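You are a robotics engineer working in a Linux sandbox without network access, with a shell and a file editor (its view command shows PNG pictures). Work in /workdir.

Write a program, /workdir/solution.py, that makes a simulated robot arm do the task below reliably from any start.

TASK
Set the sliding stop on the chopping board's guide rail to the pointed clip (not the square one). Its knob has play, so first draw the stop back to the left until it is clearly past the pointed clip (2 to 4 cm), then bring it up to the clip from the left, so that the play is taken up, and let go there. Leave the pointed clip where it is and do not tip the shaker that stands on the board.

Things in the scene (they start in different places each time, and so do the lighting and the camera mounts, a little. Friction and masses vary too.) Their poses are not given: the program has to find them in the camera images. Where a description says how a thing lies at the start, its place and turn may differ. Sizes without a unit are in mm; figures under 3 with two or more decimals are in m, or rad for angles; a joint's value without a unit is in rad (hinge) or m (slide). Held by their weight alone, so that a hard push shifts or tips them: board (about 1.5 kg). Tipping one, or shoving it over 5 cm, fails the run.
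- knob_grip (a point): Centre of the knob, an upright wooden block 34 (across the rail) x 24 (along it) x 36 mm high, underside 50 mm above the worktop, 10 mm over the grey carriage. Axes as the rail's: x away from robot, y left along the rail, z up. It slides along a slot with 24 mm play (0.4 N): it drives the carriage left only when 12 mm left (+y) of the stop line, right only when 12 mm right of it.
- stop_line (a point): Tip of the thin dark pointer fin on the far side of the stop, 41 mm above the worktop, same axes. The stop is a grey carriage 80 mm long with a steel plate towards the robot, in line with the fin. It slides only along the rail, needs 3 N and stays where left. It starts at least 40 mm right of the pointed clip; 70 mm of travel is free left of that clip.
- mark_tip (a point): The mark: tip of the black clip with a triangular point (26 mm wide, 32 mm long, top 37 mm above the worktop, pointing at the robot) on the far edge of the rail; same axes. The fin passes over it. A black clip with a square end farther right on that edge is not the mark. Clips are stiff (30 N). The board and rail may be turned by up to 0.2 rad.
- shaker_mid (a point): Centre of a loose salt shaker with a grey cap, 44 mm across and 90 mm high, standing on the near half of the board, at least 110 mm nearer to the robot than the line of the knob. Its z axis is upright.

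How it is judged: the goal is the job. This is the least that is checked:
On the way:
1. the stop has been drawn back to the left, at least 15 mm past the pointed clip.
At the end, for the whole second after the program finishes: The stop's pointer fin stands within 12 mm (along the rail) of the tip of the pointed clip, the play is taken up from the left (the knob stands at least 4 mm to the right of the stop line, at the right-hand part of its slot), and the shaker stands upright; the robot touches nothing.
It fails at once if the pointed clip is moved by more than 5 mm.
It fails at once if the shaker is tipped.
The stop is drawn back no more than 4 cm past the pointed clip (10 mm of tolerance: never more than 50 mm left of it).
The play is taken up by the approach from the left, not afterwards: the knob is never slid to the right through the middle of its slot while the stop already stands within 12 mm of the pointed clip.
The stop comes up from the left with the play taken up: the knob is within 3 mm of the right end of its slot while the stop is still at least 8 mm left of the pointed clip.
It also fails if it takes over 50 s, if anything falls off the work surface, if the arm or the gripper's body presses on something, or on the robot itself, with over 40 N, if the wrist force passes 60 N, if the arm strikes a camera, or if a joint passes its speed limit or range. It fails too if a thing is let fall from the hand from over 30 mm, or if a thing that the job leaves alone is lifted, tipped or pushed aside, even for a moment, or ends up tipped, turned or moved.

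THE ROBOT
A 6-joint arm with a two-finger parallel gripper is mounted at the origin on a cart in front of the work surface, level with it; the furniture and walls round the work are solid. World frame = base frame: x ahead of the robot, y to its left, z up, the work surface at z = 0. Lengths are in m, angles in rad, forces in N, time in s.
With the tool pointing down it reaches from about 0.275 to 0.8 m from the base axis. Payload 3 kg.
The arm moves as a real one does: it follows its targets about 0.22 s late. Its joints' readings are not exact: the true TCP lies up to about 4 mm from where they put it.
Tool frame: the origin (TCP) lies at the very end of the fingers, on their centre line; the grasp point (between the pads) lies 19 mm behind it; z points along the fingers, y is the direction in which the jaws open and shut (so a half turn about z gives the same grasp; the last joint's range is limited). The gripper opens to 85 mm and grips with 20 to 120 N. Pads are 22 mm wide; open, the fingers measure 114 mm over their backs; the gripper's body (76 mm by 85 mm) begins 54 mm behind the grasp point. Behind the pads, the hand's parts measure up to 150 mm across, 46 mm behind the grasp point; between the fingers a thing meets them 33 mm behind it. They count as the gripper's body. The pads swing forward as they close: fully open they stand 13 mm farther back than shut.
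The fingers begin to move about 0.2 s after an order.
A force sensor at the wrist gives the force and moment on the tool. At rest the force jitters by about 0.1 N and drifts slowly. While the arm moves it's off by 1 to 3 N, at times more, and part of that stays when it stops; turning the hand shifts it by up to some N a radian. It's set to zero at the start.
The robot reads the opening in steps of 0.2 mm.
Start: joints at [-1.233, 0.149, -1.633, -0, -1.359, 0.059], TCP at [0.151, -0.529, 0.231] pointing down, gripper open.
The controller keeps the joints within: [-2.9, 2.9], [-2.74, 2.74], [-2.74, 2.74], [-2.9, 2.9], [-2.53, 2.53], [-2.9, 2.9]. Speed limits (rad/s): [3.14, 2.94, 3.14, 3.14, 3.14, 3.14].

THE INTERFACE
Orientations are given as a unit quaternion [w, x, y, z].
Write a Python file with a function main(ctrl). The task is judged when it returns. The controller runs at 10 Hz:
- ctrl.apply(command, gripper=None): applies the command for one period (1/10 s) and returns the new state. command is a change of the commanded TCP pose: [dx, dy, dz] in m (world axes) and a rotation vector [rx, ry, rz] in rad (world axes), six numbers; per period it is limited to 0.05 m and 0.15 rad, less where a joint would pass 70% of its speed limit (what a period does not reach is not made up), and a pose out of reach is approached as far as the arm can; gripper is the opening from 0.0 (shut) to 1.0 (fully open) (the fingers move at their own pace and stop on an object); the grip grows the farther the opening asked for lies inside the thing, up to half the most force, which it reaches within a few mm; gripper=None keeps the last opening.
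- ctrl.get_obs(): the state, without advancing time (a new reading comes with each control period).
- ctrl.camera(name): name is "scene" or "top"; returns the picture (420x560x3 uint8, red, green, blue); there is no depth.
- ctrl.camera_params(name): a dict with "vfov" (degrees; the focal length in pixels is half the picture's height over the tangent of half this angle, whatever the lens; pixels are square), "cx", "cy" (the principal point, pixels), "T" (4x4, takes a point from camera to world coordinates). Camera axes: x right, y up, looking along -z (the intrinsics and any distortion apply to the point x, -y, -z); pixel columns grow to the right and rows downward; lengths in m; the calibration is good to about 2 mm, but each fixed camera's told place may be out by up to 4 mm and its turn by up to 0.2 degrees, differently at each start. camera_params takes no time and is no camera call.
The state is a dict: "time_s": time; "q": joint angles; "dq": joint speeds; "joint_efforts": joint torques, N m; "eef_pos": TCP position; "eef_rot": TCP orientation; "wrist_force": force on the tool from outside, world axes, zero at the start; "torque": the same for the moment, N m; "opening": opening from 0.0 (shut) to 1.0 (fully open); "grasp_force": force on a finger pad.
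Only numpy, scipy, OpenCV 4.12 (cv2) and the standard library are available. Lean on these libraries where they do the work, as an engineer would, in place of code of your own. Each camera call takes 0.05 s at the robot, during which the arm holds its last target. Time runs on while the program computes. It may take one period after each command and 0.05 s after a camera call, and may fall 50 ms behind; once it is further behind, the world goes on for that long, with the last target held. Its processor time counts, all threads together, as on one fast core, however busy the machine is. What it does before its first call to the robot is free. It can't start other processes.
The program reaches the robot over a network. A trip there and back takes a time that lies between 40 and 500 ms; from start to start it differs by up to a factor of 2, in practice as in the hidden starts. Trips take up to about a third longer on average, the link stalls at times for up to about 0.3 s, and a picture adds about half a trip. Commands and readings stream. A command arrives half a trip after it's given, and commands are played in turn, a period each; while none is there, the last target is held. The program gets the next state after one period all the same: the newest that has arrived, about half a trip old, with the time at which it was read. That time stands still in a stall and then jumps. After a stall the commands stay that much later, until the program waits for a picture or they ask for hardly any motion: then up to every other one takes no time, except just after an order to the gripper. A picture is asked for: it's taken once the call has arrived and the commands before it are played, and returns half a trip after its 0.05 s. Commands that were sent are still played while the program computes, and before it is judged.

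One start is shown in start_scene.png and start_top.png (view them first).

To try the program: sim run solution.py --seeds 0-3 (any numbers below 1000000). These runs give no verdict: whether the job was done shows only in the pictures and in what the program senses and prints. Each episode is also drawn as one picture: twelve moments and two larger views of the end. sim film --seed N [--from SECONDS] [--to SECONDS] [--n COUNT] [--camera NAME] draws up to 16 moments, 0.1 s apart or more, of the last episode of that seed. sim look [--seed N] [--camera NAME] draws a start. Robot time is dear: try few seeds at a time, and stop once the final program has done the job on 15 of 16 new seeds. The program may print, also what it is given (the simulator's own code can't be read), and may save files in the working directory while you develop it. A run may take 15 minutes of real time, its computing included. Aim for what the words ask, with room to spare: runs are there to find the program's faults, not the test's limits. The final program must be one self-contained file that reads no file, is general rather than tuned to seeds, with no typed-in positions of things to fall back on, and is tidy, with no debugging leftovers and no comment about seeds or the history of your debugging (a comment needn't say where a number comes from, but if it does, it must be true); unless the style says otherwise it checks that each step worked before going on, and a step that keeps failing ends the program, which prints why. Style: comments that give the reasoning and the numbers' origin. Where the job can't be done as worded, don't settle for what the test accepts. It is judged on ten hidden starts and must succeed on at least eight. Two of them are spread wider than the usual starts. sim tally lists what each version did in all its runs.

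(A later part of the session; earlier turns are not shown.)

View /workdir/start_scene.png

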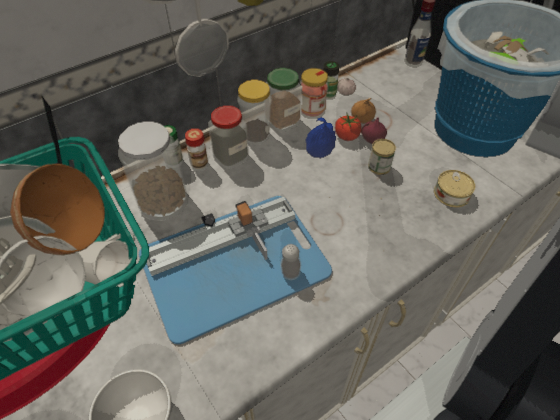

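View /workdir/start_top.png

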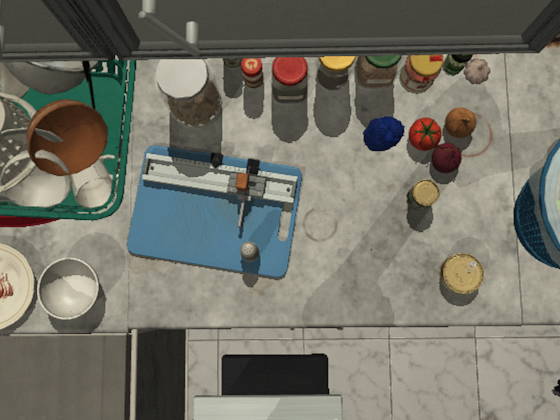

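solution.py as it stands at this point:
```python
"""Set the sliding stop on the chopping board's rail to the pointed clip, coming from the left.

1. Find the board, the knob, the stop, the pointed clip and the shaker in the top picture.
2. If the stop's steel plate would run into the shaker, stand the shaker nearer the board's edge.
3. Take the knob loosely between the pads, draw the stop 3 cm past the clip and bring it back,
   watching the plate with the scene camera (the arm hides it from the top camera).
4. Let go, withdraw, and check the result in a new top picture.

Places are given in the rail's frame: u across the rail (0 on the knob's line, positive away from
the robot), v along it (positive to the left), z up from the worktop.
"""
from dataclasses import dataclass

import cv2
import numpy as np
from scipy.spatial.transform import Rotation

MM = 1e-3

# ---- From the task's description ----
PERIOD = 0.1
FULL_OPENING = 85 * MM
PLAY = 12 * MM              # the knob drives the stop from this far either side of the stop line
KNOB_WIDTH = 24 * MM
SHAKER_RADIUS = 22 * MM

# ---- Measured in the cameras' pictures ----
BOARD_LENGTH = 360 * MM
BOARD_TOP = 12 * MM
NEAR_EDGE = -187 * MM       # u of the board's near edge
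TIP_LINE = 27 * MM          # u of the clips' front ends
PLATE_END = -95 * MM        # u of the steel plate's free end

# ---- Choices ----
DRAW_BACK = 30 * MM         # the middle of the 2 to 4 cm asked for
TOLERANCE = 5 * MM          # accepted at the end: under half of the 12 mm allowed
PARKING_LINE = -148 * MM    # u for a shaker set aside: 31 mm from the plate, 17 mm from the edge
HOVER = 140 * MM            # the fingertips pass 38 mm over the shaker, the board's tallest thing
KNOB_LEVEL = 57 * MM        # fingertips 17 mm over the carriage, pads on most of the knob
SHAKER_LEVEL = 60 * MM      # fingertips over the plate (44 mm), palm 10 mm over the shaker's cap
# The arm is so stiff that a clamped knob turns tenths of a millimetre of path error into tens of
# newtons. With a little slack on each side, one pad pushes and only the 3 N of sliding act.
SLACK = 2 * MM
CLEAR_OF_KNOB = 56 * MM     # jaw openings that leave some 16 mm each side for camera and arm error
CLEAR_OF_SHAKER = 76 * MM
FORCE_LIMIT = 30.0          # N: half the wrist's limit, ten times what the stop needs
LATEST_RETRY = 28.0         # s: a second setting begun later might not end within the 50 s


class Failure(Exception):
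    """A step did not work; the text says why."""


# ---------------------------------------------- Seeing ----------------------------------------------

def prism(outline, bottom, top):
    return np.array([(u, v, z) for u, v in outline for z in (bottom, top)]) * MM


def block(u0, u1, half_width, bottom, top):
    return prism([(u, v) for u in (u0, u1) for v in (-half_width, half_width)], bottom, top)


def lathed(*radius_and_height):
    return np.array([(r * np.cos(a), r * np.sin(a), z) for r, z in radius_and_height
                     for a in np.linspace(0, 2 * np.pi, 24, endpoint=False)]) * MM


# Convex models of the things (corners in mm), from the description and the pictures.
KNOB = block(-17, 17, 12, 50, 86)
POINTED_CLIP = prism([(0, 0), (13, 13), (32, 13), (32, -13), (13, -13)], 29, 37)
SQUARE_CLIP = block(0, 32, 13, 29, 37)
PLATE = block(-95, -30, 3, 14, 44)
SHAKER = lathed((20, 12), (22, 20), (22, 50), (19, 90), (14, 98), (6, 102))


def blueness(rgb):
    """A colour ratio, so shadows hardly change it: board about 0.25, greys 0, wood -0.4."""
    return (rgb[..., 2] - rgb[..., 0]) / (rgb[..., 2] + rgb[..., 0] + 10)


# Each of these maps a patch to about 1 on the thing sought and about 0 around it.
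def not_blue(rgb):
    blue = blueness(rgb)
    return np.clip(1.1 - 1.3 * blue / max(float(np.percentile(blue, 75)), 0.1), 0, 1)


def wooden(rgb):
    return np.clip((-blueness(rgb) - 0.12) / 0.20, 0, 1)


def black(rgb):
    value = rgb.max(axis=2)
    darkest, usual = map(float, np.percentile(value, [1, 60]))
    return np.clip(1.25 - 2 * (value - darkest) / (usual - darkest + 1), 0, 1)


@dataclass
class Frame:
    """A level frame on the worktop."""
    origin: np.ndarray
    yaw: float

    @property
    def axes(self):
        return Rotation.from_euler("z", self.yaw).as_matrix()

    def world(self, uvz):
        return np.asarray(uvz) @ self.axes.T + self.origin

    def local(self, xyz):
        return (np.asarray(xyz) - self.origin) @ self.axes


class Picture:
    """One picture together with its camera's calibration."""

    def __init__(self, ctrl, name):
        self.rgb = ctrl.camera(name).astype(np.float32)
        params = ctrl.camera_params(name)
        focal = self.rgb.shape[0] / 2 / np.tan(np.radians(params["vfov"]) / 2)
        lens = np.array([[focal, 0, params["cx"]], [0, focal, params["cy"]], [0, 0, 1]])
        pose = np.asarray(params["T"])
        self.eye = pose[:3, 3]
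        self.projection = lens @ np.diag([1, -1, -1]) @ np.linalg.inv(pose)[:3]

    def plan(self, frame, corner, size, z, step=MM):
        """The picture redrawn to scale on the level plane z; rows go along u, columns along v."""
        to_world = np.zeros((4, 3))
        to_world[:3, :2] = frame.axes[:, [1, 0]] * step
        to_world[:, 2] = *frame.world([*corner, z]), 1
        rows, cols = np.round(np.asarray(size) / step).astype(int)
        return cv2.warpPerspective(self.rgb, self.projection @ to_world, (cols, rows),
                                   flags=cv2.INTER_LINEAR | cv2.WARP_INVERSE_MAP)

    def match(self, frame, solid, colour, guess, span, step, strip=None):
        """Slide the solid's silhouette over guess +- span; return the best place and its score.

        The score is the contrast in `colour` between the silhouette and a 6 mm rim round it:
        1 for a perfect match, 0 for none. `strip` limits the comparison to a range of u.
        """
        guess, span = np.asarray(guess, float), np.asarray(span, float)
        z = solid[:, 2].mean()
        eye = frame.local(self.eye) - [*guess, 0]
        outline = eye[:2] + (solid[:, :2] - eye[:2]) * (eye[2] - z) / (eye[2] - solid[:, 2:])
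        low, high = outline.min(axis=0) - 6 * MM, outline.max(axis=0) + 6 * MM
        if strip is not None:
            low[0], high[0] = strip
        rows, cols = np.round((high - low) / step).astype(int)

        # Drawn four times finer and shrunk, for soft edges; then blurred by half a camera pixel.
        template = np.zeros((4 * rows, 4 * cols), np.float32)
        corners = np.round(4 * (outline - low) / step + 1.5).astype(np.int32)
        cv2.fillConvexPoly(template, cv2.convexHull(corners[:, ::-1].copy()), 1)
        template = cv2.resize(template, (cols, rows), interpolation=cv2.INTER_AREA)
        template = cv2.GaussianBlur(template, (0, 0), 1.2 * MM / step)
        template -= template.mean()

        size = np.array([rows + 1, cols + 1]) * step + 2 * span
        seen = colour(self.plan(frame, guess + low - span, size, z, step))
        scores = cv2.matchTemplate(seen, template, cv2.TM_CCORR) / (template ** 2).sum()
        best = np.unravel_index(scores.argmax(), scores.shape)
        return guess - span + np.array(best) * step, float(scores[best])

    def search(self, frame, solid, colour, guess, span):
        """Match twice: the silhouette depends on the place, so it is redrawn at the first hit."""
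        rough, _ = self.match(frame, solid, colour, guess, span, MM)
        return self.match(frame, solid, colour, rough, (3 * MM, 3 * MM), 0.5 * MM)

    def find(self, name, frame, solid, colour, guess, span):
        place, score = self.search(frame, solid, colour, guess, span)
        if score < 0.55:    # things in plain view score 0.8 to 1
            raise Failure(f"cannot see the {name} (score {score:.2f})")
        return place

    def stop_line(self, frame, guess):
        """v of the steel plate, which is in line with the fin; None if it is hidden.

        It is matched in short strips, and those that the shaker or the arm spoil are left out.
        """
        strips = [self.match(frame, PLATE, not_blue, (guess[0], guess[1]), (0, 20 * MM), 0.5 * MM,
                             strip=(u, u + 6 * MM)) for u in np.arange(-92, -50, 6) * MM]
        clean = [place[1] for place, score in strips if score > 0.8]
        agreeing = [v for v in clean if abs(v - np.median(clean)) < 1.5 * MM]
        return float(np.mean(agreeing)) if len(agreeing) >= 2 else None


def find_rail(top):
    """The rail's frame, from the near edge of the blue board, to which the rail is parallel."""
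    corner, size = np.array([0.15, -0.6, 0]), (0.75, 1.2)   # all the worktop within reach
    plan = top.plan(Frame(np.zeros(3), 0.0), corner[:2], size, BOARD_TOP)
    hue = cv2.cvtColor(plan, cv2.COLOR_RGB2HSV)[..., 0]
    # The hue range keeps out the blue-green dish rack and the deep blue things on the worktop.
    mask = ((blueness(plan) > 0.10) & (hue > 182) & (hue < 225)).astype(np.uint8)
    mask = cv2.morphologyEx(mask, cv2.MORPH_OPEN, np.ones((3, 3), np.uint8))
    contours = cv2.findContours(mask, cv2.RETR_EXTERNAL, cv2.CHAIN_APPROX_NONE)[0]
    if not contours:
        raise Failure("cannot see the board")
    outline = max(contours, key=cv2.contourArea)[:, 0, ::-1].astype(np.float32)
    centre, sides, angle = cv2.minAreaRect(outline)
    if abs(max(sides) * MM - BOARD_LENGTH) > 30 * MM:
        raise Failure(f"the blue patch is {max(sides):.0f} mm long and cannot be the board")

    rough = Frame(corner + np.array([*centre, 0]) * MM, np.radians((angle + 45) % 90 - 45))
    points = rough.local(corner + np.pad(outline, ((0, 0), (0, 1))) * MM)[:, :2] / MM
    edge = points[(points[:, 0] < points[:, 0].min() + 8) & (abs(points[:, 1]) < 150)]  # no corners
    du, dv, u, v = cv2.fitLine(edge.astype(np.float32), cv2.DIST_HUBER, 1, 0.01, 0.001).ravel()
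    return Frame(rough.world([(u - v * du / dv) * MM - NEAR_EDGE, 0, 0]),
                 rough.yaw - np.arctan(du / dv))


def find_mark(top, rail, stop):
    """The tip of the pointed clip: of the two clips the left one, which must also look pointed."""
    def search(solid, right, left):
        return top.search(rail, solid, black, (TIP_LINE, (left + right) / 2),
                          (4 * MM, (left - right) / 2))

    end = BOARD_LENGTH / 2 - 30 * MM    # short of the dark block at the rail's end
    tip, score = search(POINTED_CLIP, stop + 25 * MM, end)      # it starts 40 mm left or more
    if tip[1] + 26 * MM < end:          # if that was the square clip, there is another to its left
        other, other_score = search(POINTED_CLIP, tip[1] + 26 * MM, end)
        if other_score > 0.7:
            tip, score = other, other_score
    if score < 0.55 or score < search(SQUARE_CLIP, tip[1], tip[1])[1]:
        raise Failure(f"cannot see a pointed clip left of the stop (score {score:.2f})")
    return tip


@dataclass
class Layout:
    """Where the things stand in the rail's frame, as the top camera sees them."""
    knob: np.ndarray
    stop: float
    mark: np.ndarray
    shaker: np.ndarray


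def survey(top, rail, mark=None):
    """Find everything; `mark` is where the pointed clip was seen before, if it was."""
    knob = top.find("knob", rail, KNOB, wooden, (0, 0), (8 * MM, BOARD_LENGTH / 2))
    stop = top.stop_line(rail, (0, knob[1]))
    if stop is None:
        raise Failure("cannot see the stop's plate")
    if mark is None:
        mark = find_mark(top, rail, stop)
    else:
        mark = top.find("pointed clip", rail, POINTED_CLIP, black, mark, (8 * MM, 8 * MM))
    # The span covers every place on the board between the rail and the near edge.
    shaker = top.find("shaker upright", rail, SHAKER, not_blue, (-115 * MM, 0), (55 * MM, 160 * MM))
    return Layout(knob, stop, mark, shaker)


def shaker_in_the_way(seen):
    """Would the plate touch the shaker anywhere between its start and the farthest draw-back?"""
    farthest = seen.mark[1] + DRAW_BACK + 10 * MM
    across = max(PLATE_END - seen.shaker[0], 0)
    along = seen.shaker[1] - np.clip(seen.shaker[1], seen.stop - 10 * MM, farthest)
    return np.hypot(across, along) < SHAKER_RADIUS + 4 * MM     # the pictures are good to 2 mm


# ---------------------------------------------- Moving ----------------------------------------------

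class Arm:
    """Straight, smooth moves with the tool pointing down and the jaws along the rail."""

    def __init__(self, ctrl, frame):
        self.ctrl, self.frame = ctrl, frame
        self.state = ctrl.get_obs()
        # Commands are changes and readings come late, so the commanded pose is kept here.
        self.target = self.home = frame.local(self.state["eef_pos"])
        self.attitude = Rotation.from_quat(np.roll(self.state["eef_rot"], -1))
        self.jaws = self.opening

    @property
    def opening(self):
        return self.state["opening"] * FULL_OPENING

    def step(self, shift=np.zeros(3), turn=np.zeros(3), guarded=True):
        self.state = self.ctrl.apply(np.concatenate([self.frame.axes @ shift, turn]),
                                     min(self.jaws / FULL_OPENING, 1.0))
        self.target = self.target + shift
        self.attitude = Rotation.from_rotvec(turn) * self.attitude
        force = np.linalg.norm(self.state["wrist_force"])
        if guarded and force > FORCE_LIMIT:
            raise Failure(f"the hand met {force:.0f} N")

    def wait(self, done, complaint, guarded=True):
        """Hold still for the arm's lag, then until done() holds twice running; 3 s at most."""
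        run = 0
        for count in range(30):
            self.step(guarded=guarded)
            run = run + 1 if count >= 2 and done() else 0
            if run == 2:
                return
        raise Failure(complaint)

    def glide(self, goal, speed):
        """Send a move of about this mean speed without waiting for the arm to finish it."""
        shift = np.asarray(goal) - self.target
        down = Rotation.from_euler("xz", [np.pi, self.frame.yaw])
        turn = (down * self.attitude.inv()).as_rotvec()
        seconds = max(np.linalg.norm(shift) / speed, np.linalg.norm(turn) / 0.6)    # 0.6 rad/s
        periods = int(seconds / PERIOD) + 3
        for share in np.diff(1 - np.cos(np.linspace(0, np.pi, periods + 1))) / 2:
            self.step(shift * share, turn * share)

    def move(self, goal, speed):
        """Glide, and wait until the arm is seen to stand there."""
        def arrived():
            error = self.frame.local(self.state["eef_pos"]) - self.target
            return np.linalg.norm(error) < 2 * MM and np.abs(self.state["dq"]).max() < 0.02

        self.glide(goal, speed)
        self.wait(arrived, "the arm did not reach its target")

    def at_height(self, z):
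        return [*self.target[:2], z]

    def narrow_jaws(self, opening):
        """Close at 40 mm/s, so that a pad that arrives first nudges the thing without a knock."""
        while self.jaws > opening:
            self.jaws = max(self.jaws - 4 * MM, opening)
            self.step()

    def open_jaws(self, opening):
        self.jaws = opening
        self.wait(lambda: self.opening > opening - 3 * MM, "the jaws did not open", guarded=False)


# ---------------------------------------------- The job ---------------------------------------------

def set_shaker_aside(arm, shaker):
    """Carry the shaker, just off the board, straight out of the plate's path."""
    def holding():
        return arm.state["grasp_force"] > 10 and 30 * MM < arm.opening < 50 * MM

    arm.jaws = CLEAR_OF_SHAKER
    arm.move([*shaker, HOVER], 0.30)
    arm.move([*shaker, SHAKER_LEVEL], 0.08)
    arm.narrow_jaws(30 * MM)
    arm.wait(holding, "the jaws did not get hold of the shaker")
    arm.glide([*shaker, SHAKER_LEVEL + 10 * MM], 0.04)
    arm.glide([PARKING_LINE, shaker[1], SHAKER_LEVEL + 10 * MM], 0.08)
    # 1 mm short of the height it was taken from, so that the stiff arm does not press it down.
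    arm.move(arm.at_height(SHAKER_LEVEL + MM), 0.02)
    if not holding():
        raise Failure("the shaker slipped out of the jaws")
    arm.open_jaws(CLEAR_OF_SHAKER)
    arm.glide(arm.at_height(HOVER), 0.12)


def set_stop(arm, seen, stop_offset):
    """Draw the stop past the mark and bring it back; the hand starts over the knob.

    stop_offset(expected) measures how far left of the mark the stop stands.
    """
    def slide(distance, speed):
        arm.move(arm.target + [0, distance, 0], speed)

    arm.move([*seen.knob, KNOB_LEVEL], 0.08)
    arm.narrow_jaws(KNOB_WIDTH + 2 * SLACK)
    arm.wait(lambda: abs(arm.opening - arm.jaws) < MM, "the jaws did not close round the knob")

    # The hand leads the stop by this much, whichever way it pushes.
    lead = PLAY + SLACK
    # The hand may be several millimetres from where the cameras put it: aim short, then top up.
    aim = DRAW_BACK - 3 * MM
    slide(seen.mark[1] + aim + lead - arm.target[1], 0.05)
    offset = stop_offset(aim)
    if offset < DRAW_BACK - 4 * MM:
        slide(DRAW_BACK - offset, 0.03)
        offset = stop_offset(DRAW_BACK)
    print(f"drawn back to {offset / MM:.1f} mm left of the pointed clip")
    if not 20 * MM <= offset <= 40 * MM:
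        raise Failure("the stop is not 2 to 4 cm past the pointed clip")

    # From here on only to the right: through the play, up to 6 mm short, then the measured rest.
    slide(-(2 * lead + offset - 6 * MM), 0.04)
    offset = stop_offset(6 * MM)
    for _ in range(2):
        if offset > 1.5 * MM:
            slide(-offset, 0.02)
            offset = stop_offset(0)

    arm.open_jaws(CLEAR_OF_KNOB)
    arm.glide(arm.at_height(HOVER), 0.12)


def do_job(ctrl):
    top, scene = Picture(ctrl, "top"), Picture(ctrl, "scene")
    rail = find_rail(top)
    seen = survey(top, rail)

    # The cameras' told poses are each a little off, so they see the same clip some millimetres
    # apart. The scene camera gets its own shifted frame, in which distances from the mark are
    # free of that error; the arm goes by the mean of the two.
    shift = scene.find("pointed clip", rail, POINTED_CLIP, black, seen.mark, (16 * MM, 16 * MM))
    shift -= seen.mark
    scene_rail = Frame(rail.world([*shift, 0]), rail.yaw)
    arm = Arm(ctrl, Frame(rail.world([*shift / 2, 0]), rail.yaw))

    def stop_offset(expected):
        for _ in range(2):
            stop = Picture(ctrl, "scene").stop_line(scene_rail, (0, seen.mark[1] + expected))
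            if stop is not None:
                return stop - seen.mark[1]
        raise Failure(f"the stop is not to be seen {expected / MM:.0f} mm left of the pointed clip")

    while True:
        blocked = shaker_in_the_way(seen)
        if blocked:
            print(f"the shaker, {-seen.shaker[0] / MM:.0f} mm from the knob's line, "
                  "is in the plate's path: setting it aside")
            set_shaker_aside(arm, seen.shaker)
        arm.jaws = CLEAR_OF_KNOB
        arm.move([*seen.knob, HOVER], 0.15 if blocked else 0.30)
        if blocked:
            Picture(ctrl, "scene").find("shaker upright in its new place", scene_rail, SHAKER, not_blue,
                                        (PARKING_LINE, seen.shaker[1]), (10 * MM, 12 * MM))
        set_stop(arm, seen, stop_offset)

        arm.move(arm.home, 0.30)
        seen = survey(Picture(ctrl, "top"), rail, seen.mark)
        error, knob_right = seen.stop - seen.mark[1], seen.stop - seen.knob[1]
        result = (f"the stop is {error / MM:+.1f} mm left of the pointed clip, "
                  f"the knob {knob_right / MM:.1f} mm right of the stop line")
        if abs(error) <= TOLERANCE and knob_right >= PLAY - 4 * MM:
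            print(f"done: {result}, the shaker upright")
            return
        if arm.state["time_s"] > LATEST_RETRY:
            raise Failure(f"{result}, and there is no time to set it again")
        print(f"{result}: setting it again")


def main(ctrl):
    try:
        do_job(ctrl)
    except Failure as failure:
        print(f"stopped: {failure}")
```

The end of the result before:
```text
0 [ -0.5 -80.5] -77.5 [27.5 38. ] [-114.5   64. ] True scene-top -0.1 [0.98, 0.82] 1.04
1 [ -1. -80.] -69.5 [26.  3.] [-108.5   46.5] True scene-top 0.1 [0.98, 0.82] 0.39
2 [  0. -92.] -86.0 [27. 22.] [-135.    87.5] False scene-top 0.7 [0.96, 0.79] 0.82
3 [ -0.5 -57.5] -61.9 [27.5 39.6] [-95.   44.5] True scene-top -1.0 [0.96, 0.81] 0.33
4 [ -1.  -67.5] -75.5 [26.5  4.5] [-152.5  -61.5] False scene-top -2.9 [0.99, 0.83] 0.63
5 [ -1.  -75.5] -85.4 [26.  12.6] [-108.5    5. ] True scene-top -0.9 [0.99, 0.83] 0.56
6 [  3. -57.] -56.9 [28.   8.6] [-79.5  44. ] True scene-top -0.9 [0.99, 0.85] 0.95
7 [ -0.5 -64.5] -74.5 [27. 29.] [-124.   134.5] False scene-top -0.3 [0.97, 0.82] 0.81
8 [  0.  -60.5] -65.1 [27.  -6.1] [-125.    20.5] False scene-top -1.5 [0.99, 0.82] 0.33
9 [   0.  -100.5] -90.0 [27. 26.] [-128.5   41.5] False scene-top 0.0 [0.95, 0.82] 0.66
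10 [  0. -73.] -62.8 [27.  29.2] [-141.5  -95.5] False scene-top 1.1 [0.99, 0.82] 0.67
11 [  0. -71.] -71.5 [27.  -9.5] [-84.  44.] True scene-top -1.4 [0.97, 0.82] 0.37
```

```bash
cd /workdir; python3 - <<'E'
s=open('solution.py').read()
a=s.index("    # The cameras' told poses");b=s.index("    scene_rail = ")
s=s[:a]+'''    # The cameras' told poses are each a little off, so they see the same things some millimetres
    # apart. The scene camera gets its own frame, shifted until it agrees with the top camera on the
    # clip and, where it can see it, on the plate that it has to watch; the arm goes by their mean.
    shift = scene.find("pointed clip", rail, POINTED_CLIP, black, seen.mark, (16 * MM, 16 * MM))
    shift -= seen.mark
    plate = scene.stop_line(rail, shift + [0, seen.stop])
    if plate is not None:
        shift[1] = plate - seen.stop
'''+s[b:]
s=s.replace("(guess[0], guess[1]), (0, 20","guess, (0, 20")
open('solution.py','w').write(s)
E
cat solution.py hook.py > dev.py; sim run dev.py --seeds 2,3,6 || sim run dev.py --seeds 2-3
```

```text
seed 2: ran (36.7 s, 0.28 s of it while the program computed)
  peaks (forces smoothed over 0.04 s; joint_speed as a share of its limit): {'wrist_N': 5.04, 'joint_speed': 0.28}
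  printed:
    drawn back to 29.9 mm left of the pointed clip
    the stop is -11.4 mm left of the pointed clip, the knob 10.1 mm right of the stop line: setting it again
    drawn back to 30.7 mm left of the pointed clip
    done: the stop is -3.9 mm left of the pointed clip, the knob 9.1 mm right of the stop line, the shaker upright
    341133 knob(0.0,-92.0)0.99 stop+6.0 shaker(-135.0,87.5)0.94 pointe(19.0,26.5)0.93 stop+0.9 stop-2.3 stop-0.1 stop+0.1 stop-0.4 knob(1.0,13.0)1.00 stop+10.1 pointe(27.5,34.5)0.90 shaker(-136.0,95.5)0.95 stop-3.5 stop+0.7 stop-0.3 stop-0.1 knob(3.0,27.0)1.00 stop+9.1 pointe(29.5,40.0)0.90 shaker(-134.0,99.0)0.95
seed 3: ran (30.93 s, 0.17 s of it while the program computed)
  peaks (forces smoothed over 0.04 s; joint_speed as a share of its limit): {'wrist_N': 23.74, 'joint_speed': 0.33}
  printed:
    the shaker, 95 mm from the knob's line, is in the plate's path: setting it aside
    drawn back to 30.1 mm left of the pointed clip
    stopped: cannot see the pointed clip (score 0.32)
    356616 knob(-0.5,-57.5)0.97 stop-4.4 shaker(-95.0,44.5)0.93 pointe(29.0,43.6)0.91 stop-1.0 shaker(-147.0,42.0)0.90 stop-13.8 stop+0.1 stop+4.6 stop+2.6 stop-0.1 knob(-2.0,29.0)0.97 stop+10.4 pointe(24.0,52.1)0.32
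seed 6: ran (30.32 s, 0.21 s of it while the program computed)
  peaks (forces smoothed over 0.04 s; joint_speed as a share of its limit): {'wrist_N': 22.13, 'joint_speed': 0.32}
  printed:
    the shaker, 80 mm from the knob's line, is in the plate's path: setting it aside
    drawn back to 26.5 mm left of the pointed clip
    stopped: the stop is -10.2 mm left of the pointed clip, the knob 1.8 mm right of the stop line, and there is no time to set it again
    340850 knob(3.0,-57.0)0.82 stop+0.1 shaker(-79.5,44.0)0.81 pointe(31.5,10.6)0.93 stop-0.9 shaker(-149.0,44.0)0.88 stop-15.2 stop-3.5 stop+1.5 stop+1.4 knob(2.0,9.0)0.79 stop+1.8 pointe(23.5,21.1)0.77 shaker(-162.0,85.0)0.84
seed 2 drawn, picture: /workdir/pics/film_17_2.png
seed 3 drawn, picture: /workdir/pics/film_17_3.png
seed 6 drawn, picture: /workdir/pics/film_17_6.png
3 run
```

```bash
cd /workdir; cat > show.py <<'E'
import pickle,sys,numpy as np,cv2
import matplotlib
E
python3 -c "import matplotlib" ; python3 - <<'E'
import pickle,numpy as np,cv2
np.set_printoptions(precision=1,suppress=True,linewidth=200,threshold=100000)
rows=[]
for k in ('341133','356616','340850'):
    L,P=pickle.load(open(f'data/r{k}.pkl','rb'))
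    sc=[p[1][150:350,130:370] for p in P if p[0]=='scene'];tp=[p[1][110:310,110:350] for p in P if p[0]=='top']
    rows.append(cv2.hconcat([tp[0],tp[1],sc[0],sc[2],sc[-1]]))
    if k=='340850':print((L*[1,1e3,1e3,1e3,1,1,1,1,1])[40:270:2])
cv2.imwrite('z.png',cv2.resize(cv2.vconcat(rows),None,fx=1.65,fy=1.65,interpolation=cv2.INTER_CUBIC)[...,::-1])
E
```

View /workdir/z.png

```text
[[   4.5  562.6   90.6  112.9   -0.6   -0.8    0.1   76.     0. ]
 [   4.7  562.    90.5   94.    -0.9   -0.3    0.8   76.     0. ]
 [   4.9  561.8   90.4   77.    -0.4    0.5   -0.6   76.     0. ]
 [   5.1  561.7   90.4   65.6   -0.    -0.6   -0.4   76.     0. ]
 [   5.3  561.7   90.4   61.5   -0.7   -0.    -0.1   76.     0. ]
 [   5.5  561.8   90.4   60.9   -0.6   -0.     0.4   76.     0. ]
 [   5.7  561.8   90.4   60.6   -0.8    0.     0.1   73.7    0. ]
 [   5.9  561.7   90.4   60.5   -0.7   -0.     0.    65.6    0. ]
 [   6.1  561.7   90.4   60.5   -0.7   -0.     0.1   57.5    0. ]
 [   6.3  561.8   90.4   60.5   -0.7    0.1    0.1   49.6    0. ]
 [   6.5  561.9   90.    60.6   -0.9    1.2    0.9   41.6    0.8]
 [   6.7  561.9   90.    60.7   -2.4    1.5   10.2   33.9   28. ]
 [   6.9  562.    90.1   60.9   -3.5    1.3   22.    32.6   57.3]
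 [   7.1  562.    90.1   60.8   -3.5    1.2   21.9   32.6   57.3]
 [   7.3  562.    90.1   60.8   -3.5    1.2   22.    32.6   57.3]
 [   7.5  561.8   90.    60.9   -0.6    2.5   19.7   32.6   57.4]
 [   7.7  559.3   89.4   62.1   -0.5    0.3   -1.    32.3   58.1]
 [   7.9  559.8   90.4   69.4   -0.    -0.2   -0.3   32.3   58.1]
 [   8.1  546.1   90.6   70.3   -0.9   -1.    -1.5   32.3   58.1]
 [   8.3  529.5   91.5   70.6   -0.8   -0.5   -1.9   32.3   58.1]
 [   8.5  512.1   92.5   70.9   -0.8    0.2   -1.2   32.3   58.1]
 [   8.7  499.5   93.1   70.9   -0.7   -0.2   -0.3   32.3   58.1]
 [   8.9  494.7   93.4   70.6   -0.8   -0.3   -0.9   32.3   58.1]
 [   9.1  494.1   93.4   69.1   -0.4   -0.1   -1.2   32.3   58.1]
 [   9.3  494.9   93.6   67.9   -0.1   -0.3   -0.6   32.3   58.1]
 [   9.5  494.    93.5   63.8   -0.6   -0.3   -1.4   32.3   58.1]
 [   9.7  493.6   93.3   62.    -0.4   -0.1   -1.1   32.3   58.1]
 [   9.9  493.5   93.3   61.7   -0.6    0.1   -0.9   32.3   58.1]
 [  10.1  493.4   93.7   61.6   -0.6    0.2    0.3   49.4    0. ]
 [  10.3  493.4   93.7   61.6   -0.5    0.1    0.3   75.7    0. ]
 [  10.5  493.3   93.7   61.6   -0.6    0.1    0.3   76.     0. ]
 [  10.7  493.4   93.7   61.6   -0.6    0.2    0.3   76.     0. ]
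 [  10.9  488.5   92.4   68.1   -0.9   -1.     0.2   76.     0. ]
 [  11.1  492.3   93.4   95.8   -1.4   -0.1    0.5   76.     0. ]
 [  11.3  493.5   93.7  121.6   -1.1   -0.7    0.1   76.     0. ]
 [  11.5  493.7   93.8  136.2   -0.5   -0.1    0.5   76.     0. ]
 [  11.7  497.3   94.2  142.4    0.     0.3    0.4   59.6    0. ]
 [  11.9  511.4   83.7  143.4   -1.3   -0.4    0.8   56.1    0. ]
 [  12.1  534.    65.   141.4   -1.2   -0.3    0.8   56.1    0. ]
 [  12.3  562.4   43.9  141.5    0.1   -0.5    0.9   56.1    0. ]
 [  12.5  591.5   22.1  141.4   -0.     0.     0.    56.1    0. ]
 [  12.7  616.3    3.4  141.    -1.8   -0.2    0.1   56.1    0. ]
 [  12.9  632.3   -9.1  140.5   -1.     0.1   -0.2   56.1    0. ]
 [  13.1  637.8  -13.6  140.3   -0.6   -0.4   -0.    56.1    0. ]
 [  13.3  638.9  -14.2  140.6   -0.6   -0.3   -0.2   56.1    0. ]
 [  13.7  639.2  -14.5  140.5   -0.6   -0.3   -0.    56.1    0. ]
 [  13.9  638.9  -14.5  138.7   -0.7   -0.5    0.5   56.1    0. ]
 [  14.1  641.8  -14.5  129.9   -0.3   -0.1    0.4   56.1    0. ]
 [  14.3  639.8  -14.5  111.    -0.5   -0.5    0.6   56.1    0. ]
 [  14.5  639.5  -14.5   91.5   -0.8    0.6   -0.1   56.1    0. ]
 [  14.7  639.3  -14.5   74.    -0.5   -1.1    0.1   56.1    0. ]
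 [  14.9  639.2  -14.5   62.4   -0.7   -0.3   -0.1   56.1    0. ]
 [  15.1  639.3  -14.5   58.5   -0.6   -0.4    0.1   56.1    0. ]
 [  15.3  639.4  -14.5   57.9   -0.4   -0.1    0.1   56.1    0. ]
 [  15.5  639.4  -14.5   57.7   -0.6   -0.1    0.1   52.9    0. ]
 [  15.7  639.3  -14.5   57.5   -0.4   -0.     0.1   44.8    0. ]
 [  15.9  639.3  -14.5   57.6   -0.4   -0.1    0.1   36.9    0. ]
 [  16.1  639.3  -14.5   57.5   -0.4    0.7    0.3   28.9    0.1]
 [  16.3  639.3  -14.5   57.6   -0.3    0.3    0.4   27.9    0.2]
 [  16.5  639.3  -14.5   57.6   -0.4    0.2    0.5   27.9    0.2]
 [  16.7  639.3  -14.5   57.5   -0.5    0.3    0.5   27.9    0.2]
 [  16.9  639.4  -13.5   57.5   -0.5   -0.1    0.5   27.9    0. ]
 [  17.1  639.2   -4.5   56.8   -0.8   -1.5    0.3   27.9    0.2]
 [  17.3  639.     6.8   56.     1.4   -2.9    2.1   27.9    1.6]
 [  17.5  639.    13.7   55.8   -1.3   -3.6    0.2   27.9    1.6]
 [  17.7  640.6   25.3   56.1   -1.4   -3.2   -3.9   27.9    1.6]
 [  17.9  642.5   39.1   57.1    0.2   -3.3   -3.1   27.9    1.5]
 [  18.1  642.7   52.6   57.4   -0.2   -2.9   -2.3   27.9    1.5]
 [  18.3  643.2   65.2   57.5   -0.5   -3.6   -3.3   27.9    1.5]
 [  18.5  643.7   76.1   57.5   -0.4   -2.7   -3.3   27.9    1.4]
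 [  18.7  644.1   84.4   57.5   -0.3   -3.2   -2.9   27.9    1.4]
 [  18.9  644.3   89.6   57.5   -0.8   -3.1   -3.1   27.9    1.4]
 [  19.1  644.4   91.5   57.5   -0.7   -2.9   -3.    27.9    1.5]
 [  19.4  644.4   91.9   57.5   -0.3   -3.1   -3.    27.9    1.5]
 [  19.6  644.5   93.3   57.5   -0.4   -3.    -3.    27.9    1.5]
 [  19.8  644.7   97.7   57.5   -0.3   -3.4   -3.4   27.9    1.5]
 [  20.   645.   103.5   57.5   -0.5   -2.9   -2.5   27.9    1.4]
 [  20.1  645.1  106.5   57.5   -0.4   -2.5   -2.6   27.9    1.4]
 [  20.4  645.2  109.8   57.5   -0.7   -3.1   -2.8   27.9    2.3]
 [  20.9  645.2  110.1   57.5   -1.    -3.4   -2.9   27.9    2.4]
 [  21.1  645.2  110.1   57.5   -1.1   -3.4   -2.9   27.9    2.4]
 [  21.3  645.2  110.1   57.5   -1.1   -2.8   -2.9   27.9    1.8]
 [  21.5  646.   105.2   57.4    1.5    1.6    1.9   27.9    1.3]
 [  21.7  644.9   93.6   56.9    3.2    1.2    2.6   27.9    2.5]
 [  21.9  643.6   82.7   57.     1.     4.3    0.8   27.9    1.9]
 [  22.1  642.8   73.5   57.    -0.3    3.1   -0.7   27.9    1.6]
 [  22.3  642.6   66.4   57.    -0.9    2.8   -2.2   27.9    1.5]
 [  22.5  642.6   62.7   57.2   -1.3    3.    -2.9   27.9    1.4]
 [  22.7  642.8   61.9   57.4   -1.7    3.    -3.    27.9    1.4]
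 [  23.   642.9   61.8   57.5   -1.9    3.2   -3.1   27.9    1.4]
 [  23.2  643.    60.7   57.5   -2.1    2.9   -2.5   27.9    1.4]
 [  23.4  642.9   57.6   57.6   -0.9    2.8   -2.9   27.9    1.4]
 [  23.6  642.8   55.    57.7   -0.9    2.6   -2.    27.9    1.4]
 [  23.8  642.7   54.4   57.6   -0.9    3.1   -1.9   27.9    1.5]
 [  24.2  642.7   54.3   57.6   -0.5    3.1   -1.6   27.9    1.6]
 [  24.4  642.9   53.1   57.7   -0.3   -0.     0.1   46.2    0. ]
 [  24.6  642.9   53.    57.7   -0.4   -0.2   -0.1   56.1    0. ]
 [  24.8  642.9   53.    57.7   -0.5   -0.2   -0.    56.1    0. ]
 [  25.   642.8   52.9   62.2    0.3   -0.3   -0.3   56.1    0. ]
 [  25.2  640.3   52.6   80.1    0.3    1.1   -0.5   56.1    0. ]
 [  25.4  642.8   52.9  108.7   -0.7    0.1    1.    56.1    0. ]
 [  25.6  643.1   53.   130.5   -0.    -1.     0.2   56.1    0. ]
 [  25.8  642.4   52.9  139.5   -0.6   -0.3   -0.3   56.1    0. ]
 [  26.   635.3   44.4  144.4    0.2   -0.2    0.2   56.1    0. ]
 [  26.2  613.    20.3  146.4    0.3   -0.4   -0.7   56.1    0. ]
 [  26.4  583.6  -15.3  152.2   -0.1    1.1   -3.1   56.1    0. ]
 [  26.6  544.8  -62.1  159.7    0.6   -0.1   -0.1   56.1    0. ]
 [  26.8  500.7 -118.   168.6   -0.     0.9    2.6   56.1    0. ]
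 [  27.   449.9 -179.9  178.3    0.3    0.7   -1.9   56.1    0. ]
 [  27.2  396.2 -244.4  188.5    0.8    0.6    0.7   56.1    0. ]
 [  27.4  340.7 -307.1  196.2   -2.    -2.    -0.7   56.1    0. ]
 [  27.6  288.9 -366.2  207.9   -0.3   -0.1   -1.1   56.1    0. ]
 [  27.8  243.1 -419.9  216.9    0.4   -1.4    0.3   56.1    0. ]
 [  28.   204.6 -464.4  224.1   -1.    -2.1    0.4   56.1    0. ]
 [  28.2  175.7 -497.6  229.3   -0.6    0.3    1.1   56.1    0. ]]
Traceback (most recent call last):
  File "<string>", line 1, in <module>
    import matplotlib
ModuleNotFoundError: No module named 'matplotlib'
```

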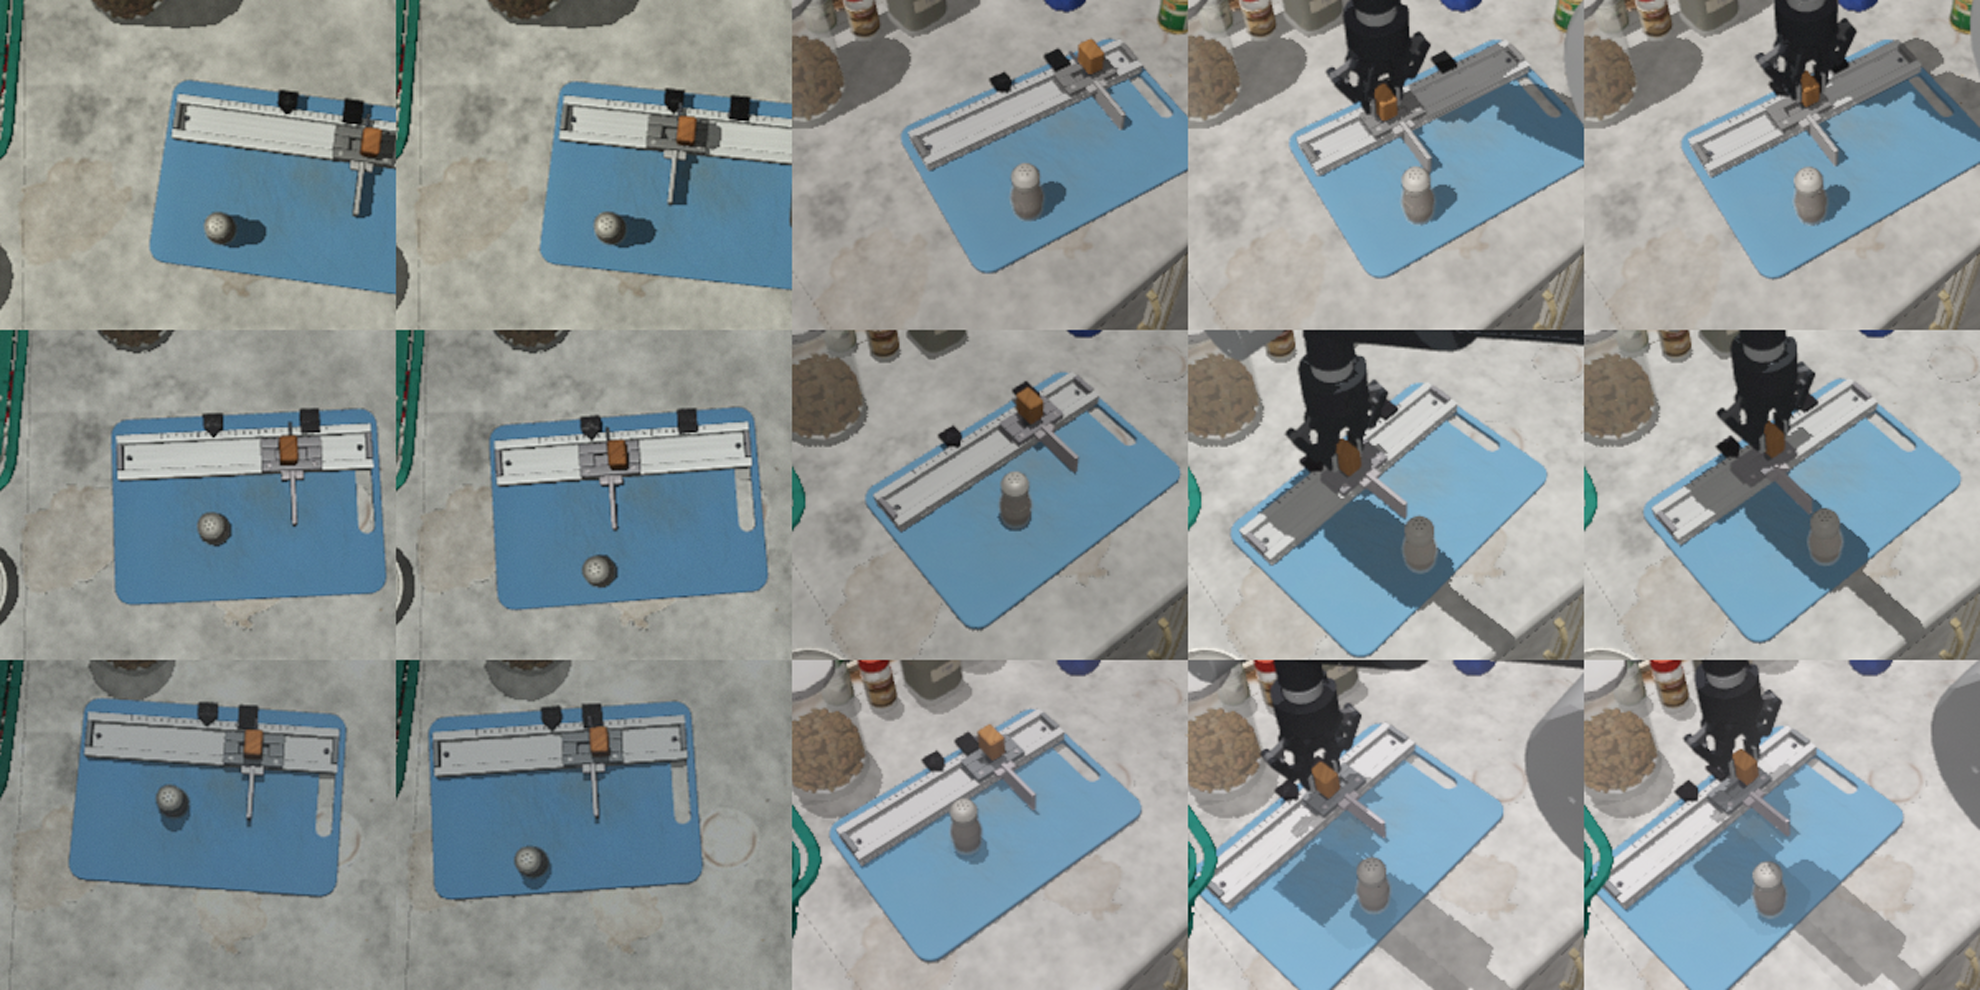

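```bash
cd /workdir; python3 - <<'E'
s=open('solution.py').read()
s=s[:s.index("def do_job")]+'''
def main(ctrl):
    top, scene = Picture(ctrl, "top"), Picture(ctrl, "scene")
    rail = find_rail(top); seen = survey(top, rail)
    shift = scene.find("pointed clip", rail, POINTED_CLIP, black, seen.mark, (16 * MM, 16 * MM))-seen.mark
    arm = Arm(ctrl, Frame(rail.world([*shift / 2, 0]), rail.yaw))
    arm.jaws=CLEAR_OF_KNOB
    arm.move([*seen.knob,HOVER],.3);arm.move([*seen.knob,.073],.08)
    arm.narrow_jaws(.025)
    for j in (24.4,24.1,23.9,23.7):
        arm.jaws=j*MM
        for _ in range(7):arm.step()
        print(j,arm.opening*1e3,arm.state['grasp_force'],arm.state['wrist_force'])
    Picture(ctrl,'scene')
    arm.move([seen.knob[0],seen.mark[1]+(.012 if shaker_in_the_way(seen) else .042),.058],.04);Picture(ctrl,'scene')
    arm.move(arm.target+[0,-.054,-.007],.04);Picture(ctrl,'scene')
    arm.open_jaws(CLEAR_OF_KNOB);arm.glide(arm.at_height(HOVER),.12);arm.move(arm.home,.3)
    r2=find_rail(Picture(ctrl,'top'));print('board moved',rail.local(r2.origin)*1e3,np.degrees(r2.yaw-rail.yaw))
'''
open('dev.py','w').write(s+open('hook.py').read())
E
sim run dev.py --seeds 2,6;python3 - <<'E'
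import pickle,numpy as np,cv2
np.set_printoptions(precision=1,suppress=True,linewidth=200,threshold=100000)
for k in ('341133','340850'):
    L,P=pickle.load(open(f'data/r{k}.pkl','rb'))
    print((L*[1,1e3,1e3,1e3,1,1,1,1,1])[L[:,7]<24.5][20:])
E
```

```text
seed 2: stopped at 15.42 s: the program stopped with an error, or used up its computing time (15.42 s, 0.18 s of it while the program computed)
  peaks (forces smoothed over 0.04 s; joint_speed as a share of its limit): {'wrist_N': 19.06, 'joint_speed': 0.26}
  printed:
    Traceback (most recent call last):
      File "/workdir/dev.py", line 425, in main
        try:_main(W())
            ~~~~~^^^^^
      File "/workdir/dev.py", line 403, in main
        arm.move([seen.knob[0],seen.mark[1]+(.012 if shaker_in_the_way(seen) else .042),.058],.04);Picture(ctrl,'scene')
        ~~~~~~~~^^^^^^^^^^^^^^^^^^^^^^^^^^^^^^^^^^^^^^^^^^^^^^^^^^^^^^^^^^^^^^^^^^^^^^^^^^^^^^^^^^
      File "/workdir/dev.py", line 314, in move
        self.wait(arrived, "the arm did not reach its target")
        ~~~~~~~~~^^^^^^^^^^^^^^^^^^^^^^^^^^^^^^^^^^^^^^^^^^^^^
      File "/workdir/dev.py", line 295, in wait
        raise Failure(complaint)
    program.Failure: the arm did not reach its target
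    24.4 24.4768149882904 0.18588258884847164 [ 0.15825108 -0.14892595  0.68772927]
    24.1 24.014988290398126 0.19849855452775955 [ 0.12246053 -0.2095105   0.78291908]
    23.9 24.014988290398126 1.2205076403915882 [ 1.15793279e-03 -1.76118524e-01  1.21878581e+00]
    23.7 23.78407494145199 4.488665834069252 [-0.11537163 -0.09260053  2.03150535]
    341133 knob(0.0,-92.0)0.99 stop+6.0 shaker(-135.0,87.5)0.94 pointe(19.0,26.5)0.93
seed 6: stopped at 14.09 s: the program stopped with an error, or used up its computing time (14.09 s, 0.14 s of it while the program computed)
  peaks (forces smoothed over 0.04 s; joint_speed as a share of its limit): {'wrist_N': 18.43, 'joint_speed': 0.28}
  printed:
    Traceback (most recent call last):
      File "/workdir/dev.py", line 425, in main
        try:_main(W())
            ~~~~~^^^^^
      File "/workdir/dev.py", line 403, in main
        arm.move([seen.knob[0],seen.mark[1]+(.012 if shaker_in_the_way(seen) else .042),.058],.04);Picture(ctrl,'scene')
        ~~~~~~~~^^^^^^^^^^^^^^^^^^^^^^^^^^^^^^^^^^^^^^^^^^^^^^^^^^^^^^^^^^^^^^^^^^^^^^^^^^^^^^^^^^
      File "/workdir/dev.py", line 314, in move
        self.wait(arrived, "the arm did not reach its target")
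        ~~~~~~~~~^^^^^^^^^^^^^^^^^^^^^^^^^^^^^^^^^^^^^^^^^^^^^
      File "/workdir/dev.py", line 295, in wait
        raise Failure(complaint)
    program.Failure: the arm did not reach its target
    24.4 24.4768149882904 0.19328408874571323 [-0.6758056   0.42572675  0.626383  ]
    24.1 24.014988290398126 0.1978407008573413 [-0.76158062  0.3024688   0.6360644 ]
    23.9 24.014988290398126 0.5583730107173324 [-0.63952395  0.24265935  0.73863391]
    23.7 23.78407494145199 4.009743556380272 [-0.71219818  0.36971708  1.65127916]
    340850 knob(3.0,-57.0)0.82 stop+0.1 shaker(-79.5,44.0)0.81 pointe(31.5,10.6)0.93
seed 2 drawn, picture: /workdir/pics/film_19_2.png
seed 6 drawn, picture: /workdir/pics/film_19_6.png
2 run
[[   7.6  556.8 -158.2   73.6    0.    -0.1    1.3   24.     1.2]
 [   7.7  556.8 -158.2   73.6   -0.2   -0.2    2.    23.8    4.5]
 [   7.8  556.8 -158.2   73.6   -0.1   -0.1    2.    23.8    4.5]
 [   7.9  556.8 -158.2   73.6   -0.    -0.2    1.9   23.8    4.5]
 [   8.   556.8 -158.2   73.6   -0.    -0.1    1.9   23.8    4.5]
 [   8.1  556.8 -158.2   73.6   -0.1   -0.1    2.    23.8    4.5]
 [   8.3  556.8 -158.2   73.6   -0.1   -0.1    1.9   23.8    4.5]
 [   8.4  556.8 -158.2   73.6    0.    -0.2    2.1   23.8    4.5]
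 [   8.5  556.8 -158.2   73.6   -0.1   -0.2    1.9   23.8    4.5]
 [   8.6  556.9 -157.6   73.6   -1.2   -0.2    1.9   23.8    4.3]
 [   8.7  557.1 -156.5   73.5   -0.8   -0.3    7.8   23.8    4.6]
 [   8.8  557.4 -155.2   73.5   -2.9   -0.4    9.    23.8    4.7]
 [   8.9  557.7 -153.5   73.2   -1.4   -0.2    8.6   23.8    4.7]
 [   9.   558.1 -151.4   72.8   -1.6   -0.1    8.8   23.8    4.8]
 [   9.1  558.5 -149.1   72.5   -1.    -0.4    9.    23.8    4.8]
 [   9.2  559.1 -146.1   72.1   -0.3   -0.5    8.4   23.8    4.9]
 [   9.3  559.6 -142.9   71.7   -0.3   -0.5    9.5   23.8    5. ]
 [   9.4  560.2 -139.7   71.2   -1.1   -3.7   10.3   23.8    5.3]
 [   9.5  560.8 -135.8   70.8   -1.3   -3.9   10.    23.8    5.5]
 [   9.6  561.5 -131.7   70.3   -0.8   -3.7   10.5   23.8    5.6]
 [   9.7  562.3 -127.2   69.9   -0.2   -3.9   10.9   23.8    5.8]
 [   9.8  563.1 -122.5   69.4   -0.9   -3.6   10.5   23.8    5.9]
 [   9.9  563.9 -117.5   69.    -1.    -3.8   11.3   23.8    6. ]
 [  10.   564.8 -112.4   68.6   -1.7   -2.7   12.3   23.8    6.1]
 [  10.1  565.7 -107.1   68.3   -1.2   -3.6   11.6   23.8    6.2]
 [  10.2  566.6 -101.6   68.    -1.9   -3.3   11.7   23.8    6.2]
 [  10.3  567.6  -96.    67.8   -1.6   -3.3   11.5   23.8    6.3]
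 [  10.4  568.5  -90.3   67.6   -2.7   -3.1   11.9   23.8    6.3]
 [  10.5  569.5  -84.6   67.6   -3.3   -2.6   13.5   23.8    6.5]
 [  10.6  570.5  -78.9   67.4   -2.6   -3.1   11.4   23.8    6.3]
 [  10.7  571.5  -73.2   66.6   -0.8   -2.2   12.5   23.8    6.6]
 [  10.8  572.5  -67.5   65.8   -0.4   -3.2   13.3   23.8    6.8]
 [  10.9  573.3  -61.9   65.1    0.7   -3.8   14.2   23.8    7.1]
 [  11.   573.9  -56.8   64.4    1.6   -3.6   14.2   23.8    7.3]
 [  11.1  574.5  -51.1   63.4    1.6   -3.4   15.2   23.8    7.5]
 [  11.2  575.   -45.9   62.6    3.7   -4.1   15.7   23.8    7.7]
 [  11.3  575.3  -40.9   61.6    3.9   -4.2   15.8   23.8    8. ]
 [  11.4  575.5  -36.2   60.7    5.    -4.3   16.4   23.8    8.2]
 [  11.5  575.8  -32.1   60.1    3.6   -3.8   16.2   23.8    8.4]
 [  11.6  576.5  -27.5   59.7    2.5   -3.3   16.3   23.8    8.5]
 [  11.7  577.   -23.6   59.2    2.5   -3.4   17.    23.8    8.6]
 [  11.8  577.4  -20.3   58.9    2.    -3.5   17.5   23.8    8.6]
 [  11.9  577.9  -16.7   58.6    2.3   -3.4   17.4   23.8    8.7]
 [  12.   578.3  -14.1   58.3    2.1   -3.7   17.7   23.8    8.7]
 [  12.1  578.7  -11.4   58.     1.8   -3.3   17.    23.8    8.8]
 [  12.2  578.9   -9.2   57.8    2.2   -3.7   17.3   23.8    8.8]
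 [  12.3  579.2   -7.5   57.7    2.    -3.4   17.5   23.8    8.9]
 [  12.4  579.3   -6.3   57.5    1.7   -3.2   17.7   23.8    8.9]
 [  12.5  579.5   -5.4   57.5    1.7   -3.7   18.3   23.8    9. ]
 [  12.6  579.6   -4.9   57.5    1.1   -3.5   18.4   23.8    9. ]
 [  12.7  579.6   -4.7   57.5    1.    -3.5   18.8   23.8    9. ]
 [  12.8  579.6   -4.6   57.5    0.9   -3.3   18.8   23.8    9. ]
 [  12.9  579.6   -4.5   57.5    0.9   -3.3   18.8   23.8    9. ]
 [  13.   579.7   -4.5   57.5    0.9   -3.3   18.7   23.8    9. ]
 [  13.1  579.6   -4.5   57.5    1.    -3.4   18.9   23.8    9. ]
 [  13.2  579.6   -4.5   57.5    0.9   -3.3   18.8   23.8    9. ]
 [  13.3  579.6   -4.5   57.5    0.8   -3.4   18.7   23.8    9. ]
 [  13.4  579.6   -4.5   57.4    0.9   -3.4   18.7   23.8    9. ]
 [  13.5  579.7   -4.5   57.5    0.9   -3.3   18.8   23.8    9. ]
 [  13.6  579.6   -4.5   57.5    0.8   -3.4   18.7   23.8    9. ]
 [  13.7  579.6   -4.5   57.5    0.8   -3.3   18.8   23.8    9. ]
 [  13.8  579.6   -4.5   57.5    0.8   -3.3   18.9   23.8    9. ]
 [  13.9  579.6   -4.5   57.5    0.8   -3.4   18.8   23.8    9. ]
 [  14.   579.6   -4.5   57.5    0.9   -3.5   18.7   23.8    9. ]
 [  14.1  579.7   -4.5   57.5    1.    -3.3   18.8   23.8    9. ]
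 [  14.2  579.6   -4.5   57.5    0.9   -3.4   18.7   23.8    9. ]
 [  14.3  579.7   -4.5   57.5    1.    -3.4   18.7   23.8    9. ]
 [  14.4  579.6   -4.5   57.5    1.    -3.4   18.8   23.8    9. ]
 [  14.5  579.6   -4.5   57.5    0.8   -3.5   18.8   23.8    9. ]
 [  14.6  579.6   -4.5   57.5    0.9   -3.4   18.8   23.8    9. ]
 [  14.7  579.6   -4.5   57.5    0.9   -3.2   18.8   23.8    9. ]
 [  14.8  579.7   -4.5   57.5    0.9   -3.3   18.7   23.8    9. ]
 [  14.9  579.6   -4.5   57.5    0.9   -3.3   18.8   23.8    9. ]
 [  15.   579.6   -4.5   57.4    0.9   -3.2   18.8   23.8    9. ]
 [  15.1  579.6   -4.5   57.5    0.8   -3.3   18.7   23.8    9. ]
 [  15.2  579.6   -4.5   57.5    0.9   -3.3   18.7   23.8    9. ]
 [  15.3  579.6   -4.5   57.5    1.    -3.3   18.8   23.8    9. ]
 [  15.4  579.6   -4.5   57.5    0.8   -3.3   18.9   23.8    9. ]]
[[  8.2 639.3 -14.1  73.5  -0.6   0.2   0.7  24.    0.6]
 [  8.3 639.4 -14.1  73.6  -0.9   0.3   1.2  23.8   3.7]
 [  8.4 639.3 -14.1  73.6  -0.7   0.4   1.6  23.8   4. ]
 [  8.5 639.4 -14.1  73.6  -0.8   0.4   1.5  23.8   4. ]
 [  8.6 639.4 -14.1  73.6  -0.8   0.4   1.6  23.8   4. ]
 [  8.7 639.4 -14.1  73.6  -0.7   0.4   1.7  23.8   4. ]
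 [  9.  639.3 -14.1  73.5  -0.8   0.3   1.6  23.8   4. ]
 [  9.1 639.4 -14.1  73.6  -0.9   0.3   1.6  23.8   4. ]
 [  9.2 639.4 -14.1  73.6  -0.8   0.2   1.5  23.8   4. ]
 [  9.3 639.4 -13.2  73.5  -0.4  -0.9   1.2  23.8   3.9]
 [  9.4 639.5 -11.6  73.5  -1.9  -0.8   3.3  23.8   4.2]
 [  9.5 639.7  -9.4  73.2  -1.9  -0.7   9.1  23.8   4.8]
 [  9.6 639.9  -6.6  72.6  -1.1  -0.9   9.5  23.8   5. ]
 [  9.7 640.1  -3.2  72.   -0.4  -0.6   9.5  23.8   5.1]
 [  9.8 640.3   0.8  71.2  -0.5  -1.   10.6  23.8   5.3]
 [  9.9 640.4   4.6  70.3  -0.2  -3.   10.5  23.8   5.5]
 [ 10.  640.5   9.3  69.2  -0.3  -3.4  10.9  23.8   5.8]
 [ 10.1 640.6  14.4  68.    0.3  -3.4  11.9  23.8   6.1]
 [ 10.2 640.4  19.7  66.6   1.7  -3.6  12.8  23.8   6.4]
 [ 10.3 640.3  25.1  65.2   2.   -3.5  13.1  23.8   6.8]
 [ 10.4 640.1  30.4  63.7   1.6  -3.2  13.6  23.8   7.1]
 [ 10.5 639.7  35.6  62.2   2.6  -3.2  14.4  23.8   7.5]
 [ 10.6 639.6  40.6  61.1   1.5  -3.5  15.4  23.8   7.9]
 [ 10.7 639.7  45.3  60.3   0.4  -4.   15.9  23.8   8.1]
 [ 10.8 639.8  49.6  59.5  -0.3  -4.1  15.9  23.8   8.3]
 [ 10.9 640.   53.3  58.8  -0.1  -3.6  17.   23.8   8.5]
 [ 11.  640.1  56.5  58.2  -0.6  -3.4  17.4  23.8   8.7]
 [ 11.1 640.2  58.9  57.8  -0.8  -3.1  17.5  23.8   8.8]
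 [ 11.2 640.3  60.7  57.5  -0.1  -3.2  17.8  23.8   8.9]
 [ 11.3 640.3  61.7  57.3  -0.4  -3.2  17.7  23.8   9. ]
 [ 11.4 640.4  62.2  57.2  -0.5  -3.3  17.9  23.8   9. ]
 [ 11.5 640.4  62.4  57.2  -0.8  -3.2  18.4  23.8   9.1]
 [ 11.6 640.4  62.5  57.2  -0.7  -3.3  18.4  23.8   9.1]
 [ 11.7 640.4  62.5  57.2  -0.7  -3.3  18.3  23.8   9.1]
 [ 11.8 640.4  62.5  57.2  -0.8  -3.1  18.3  23.8   9.1]
 [ 11.9 640.4  62.5  57.2  -0.8  -3.3  18.5  23.8   9.1]
 [ 12.  640.4  62.5  57.2  -0.8  -3.3  18.2  23.8   9.1]
 [ 12.1 640.4  62.5  57.2  -0.9  -3.2  18.4  23.8   9.1]
 [ 12.2 640.4  62.5  57.2  -0.8  -3.3  18.3  23.8   9.1]
 [ 12.3 640.4  62.5  57.2  -0.8  -3.3  18.4  23.8   9.1]
 [ 12.4 640.4  62.5  57.2  -0.8  -3.4  18.3  23.8   9.1]
 [ 12.5 640.4  62.5  57.2  -0.8  -3.2  18.3  23.8   9.1]
 [ 12.6 640.4  62.5  57.2  -0.8  -3.3  18.3  23.8   9.1]
 [ 12.7 640.4  62.5  57.2  -0.8  -3.3  18.4  23.8   9.1]
 [ 12.8 640.4  62.5  57.2  -0.8  -3.2  18.4  23.8   9.1]
 [ 12.9 640.4  62.5  57.2  -0.7  -3.3  18.3  23.8   9.1]
 [ 13.  640.4  62.5  57.2  -0.7  -3.2  18.3  23.8   9.1]
 [ 13.1 640.4  62.5  57.2  -0.8  -3.3  18.3  23.8   9.1]
 [ 13.2 640.4  62.5  57.2  -0.9  -3.4  18.3  23.8   9.1]
 [ 13.3 640.4  62.5  57.2  -0.7  -3.2  18.2  23.8   9.1]
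 [ 13.4 640.4  62.5  57.2  -0.8  -3.3  18.3  23.8   9.1]
 [ 13.5 640.4  62.5  57.2  -0.8  -3.2  18.2  23.8   9.1]
 [ 13.6 640.4  62.5  57.2  -0.8  -3.3  18.3  23.8   9.1]
 [ 13.7 640.4  62.5  57.2  -0.9  -3.3  18.3  23.8   9.1]
 [ 13.8 640.4  62.5  57.2  -0.9  -3.3  18.2  23.8   9.1]
 [ 13.9 640.4  62.5  57.2  -0.8  -3.3  18.3  23.8   9.1]
 [ 14.  640.4  62.5  57.2  -0.8  -3.2  18.2  23.8   9.1]
 [ 14.1 640.4  62.5  57.2  -0.8  -3.3  18.2  23.8   9.1]]
```

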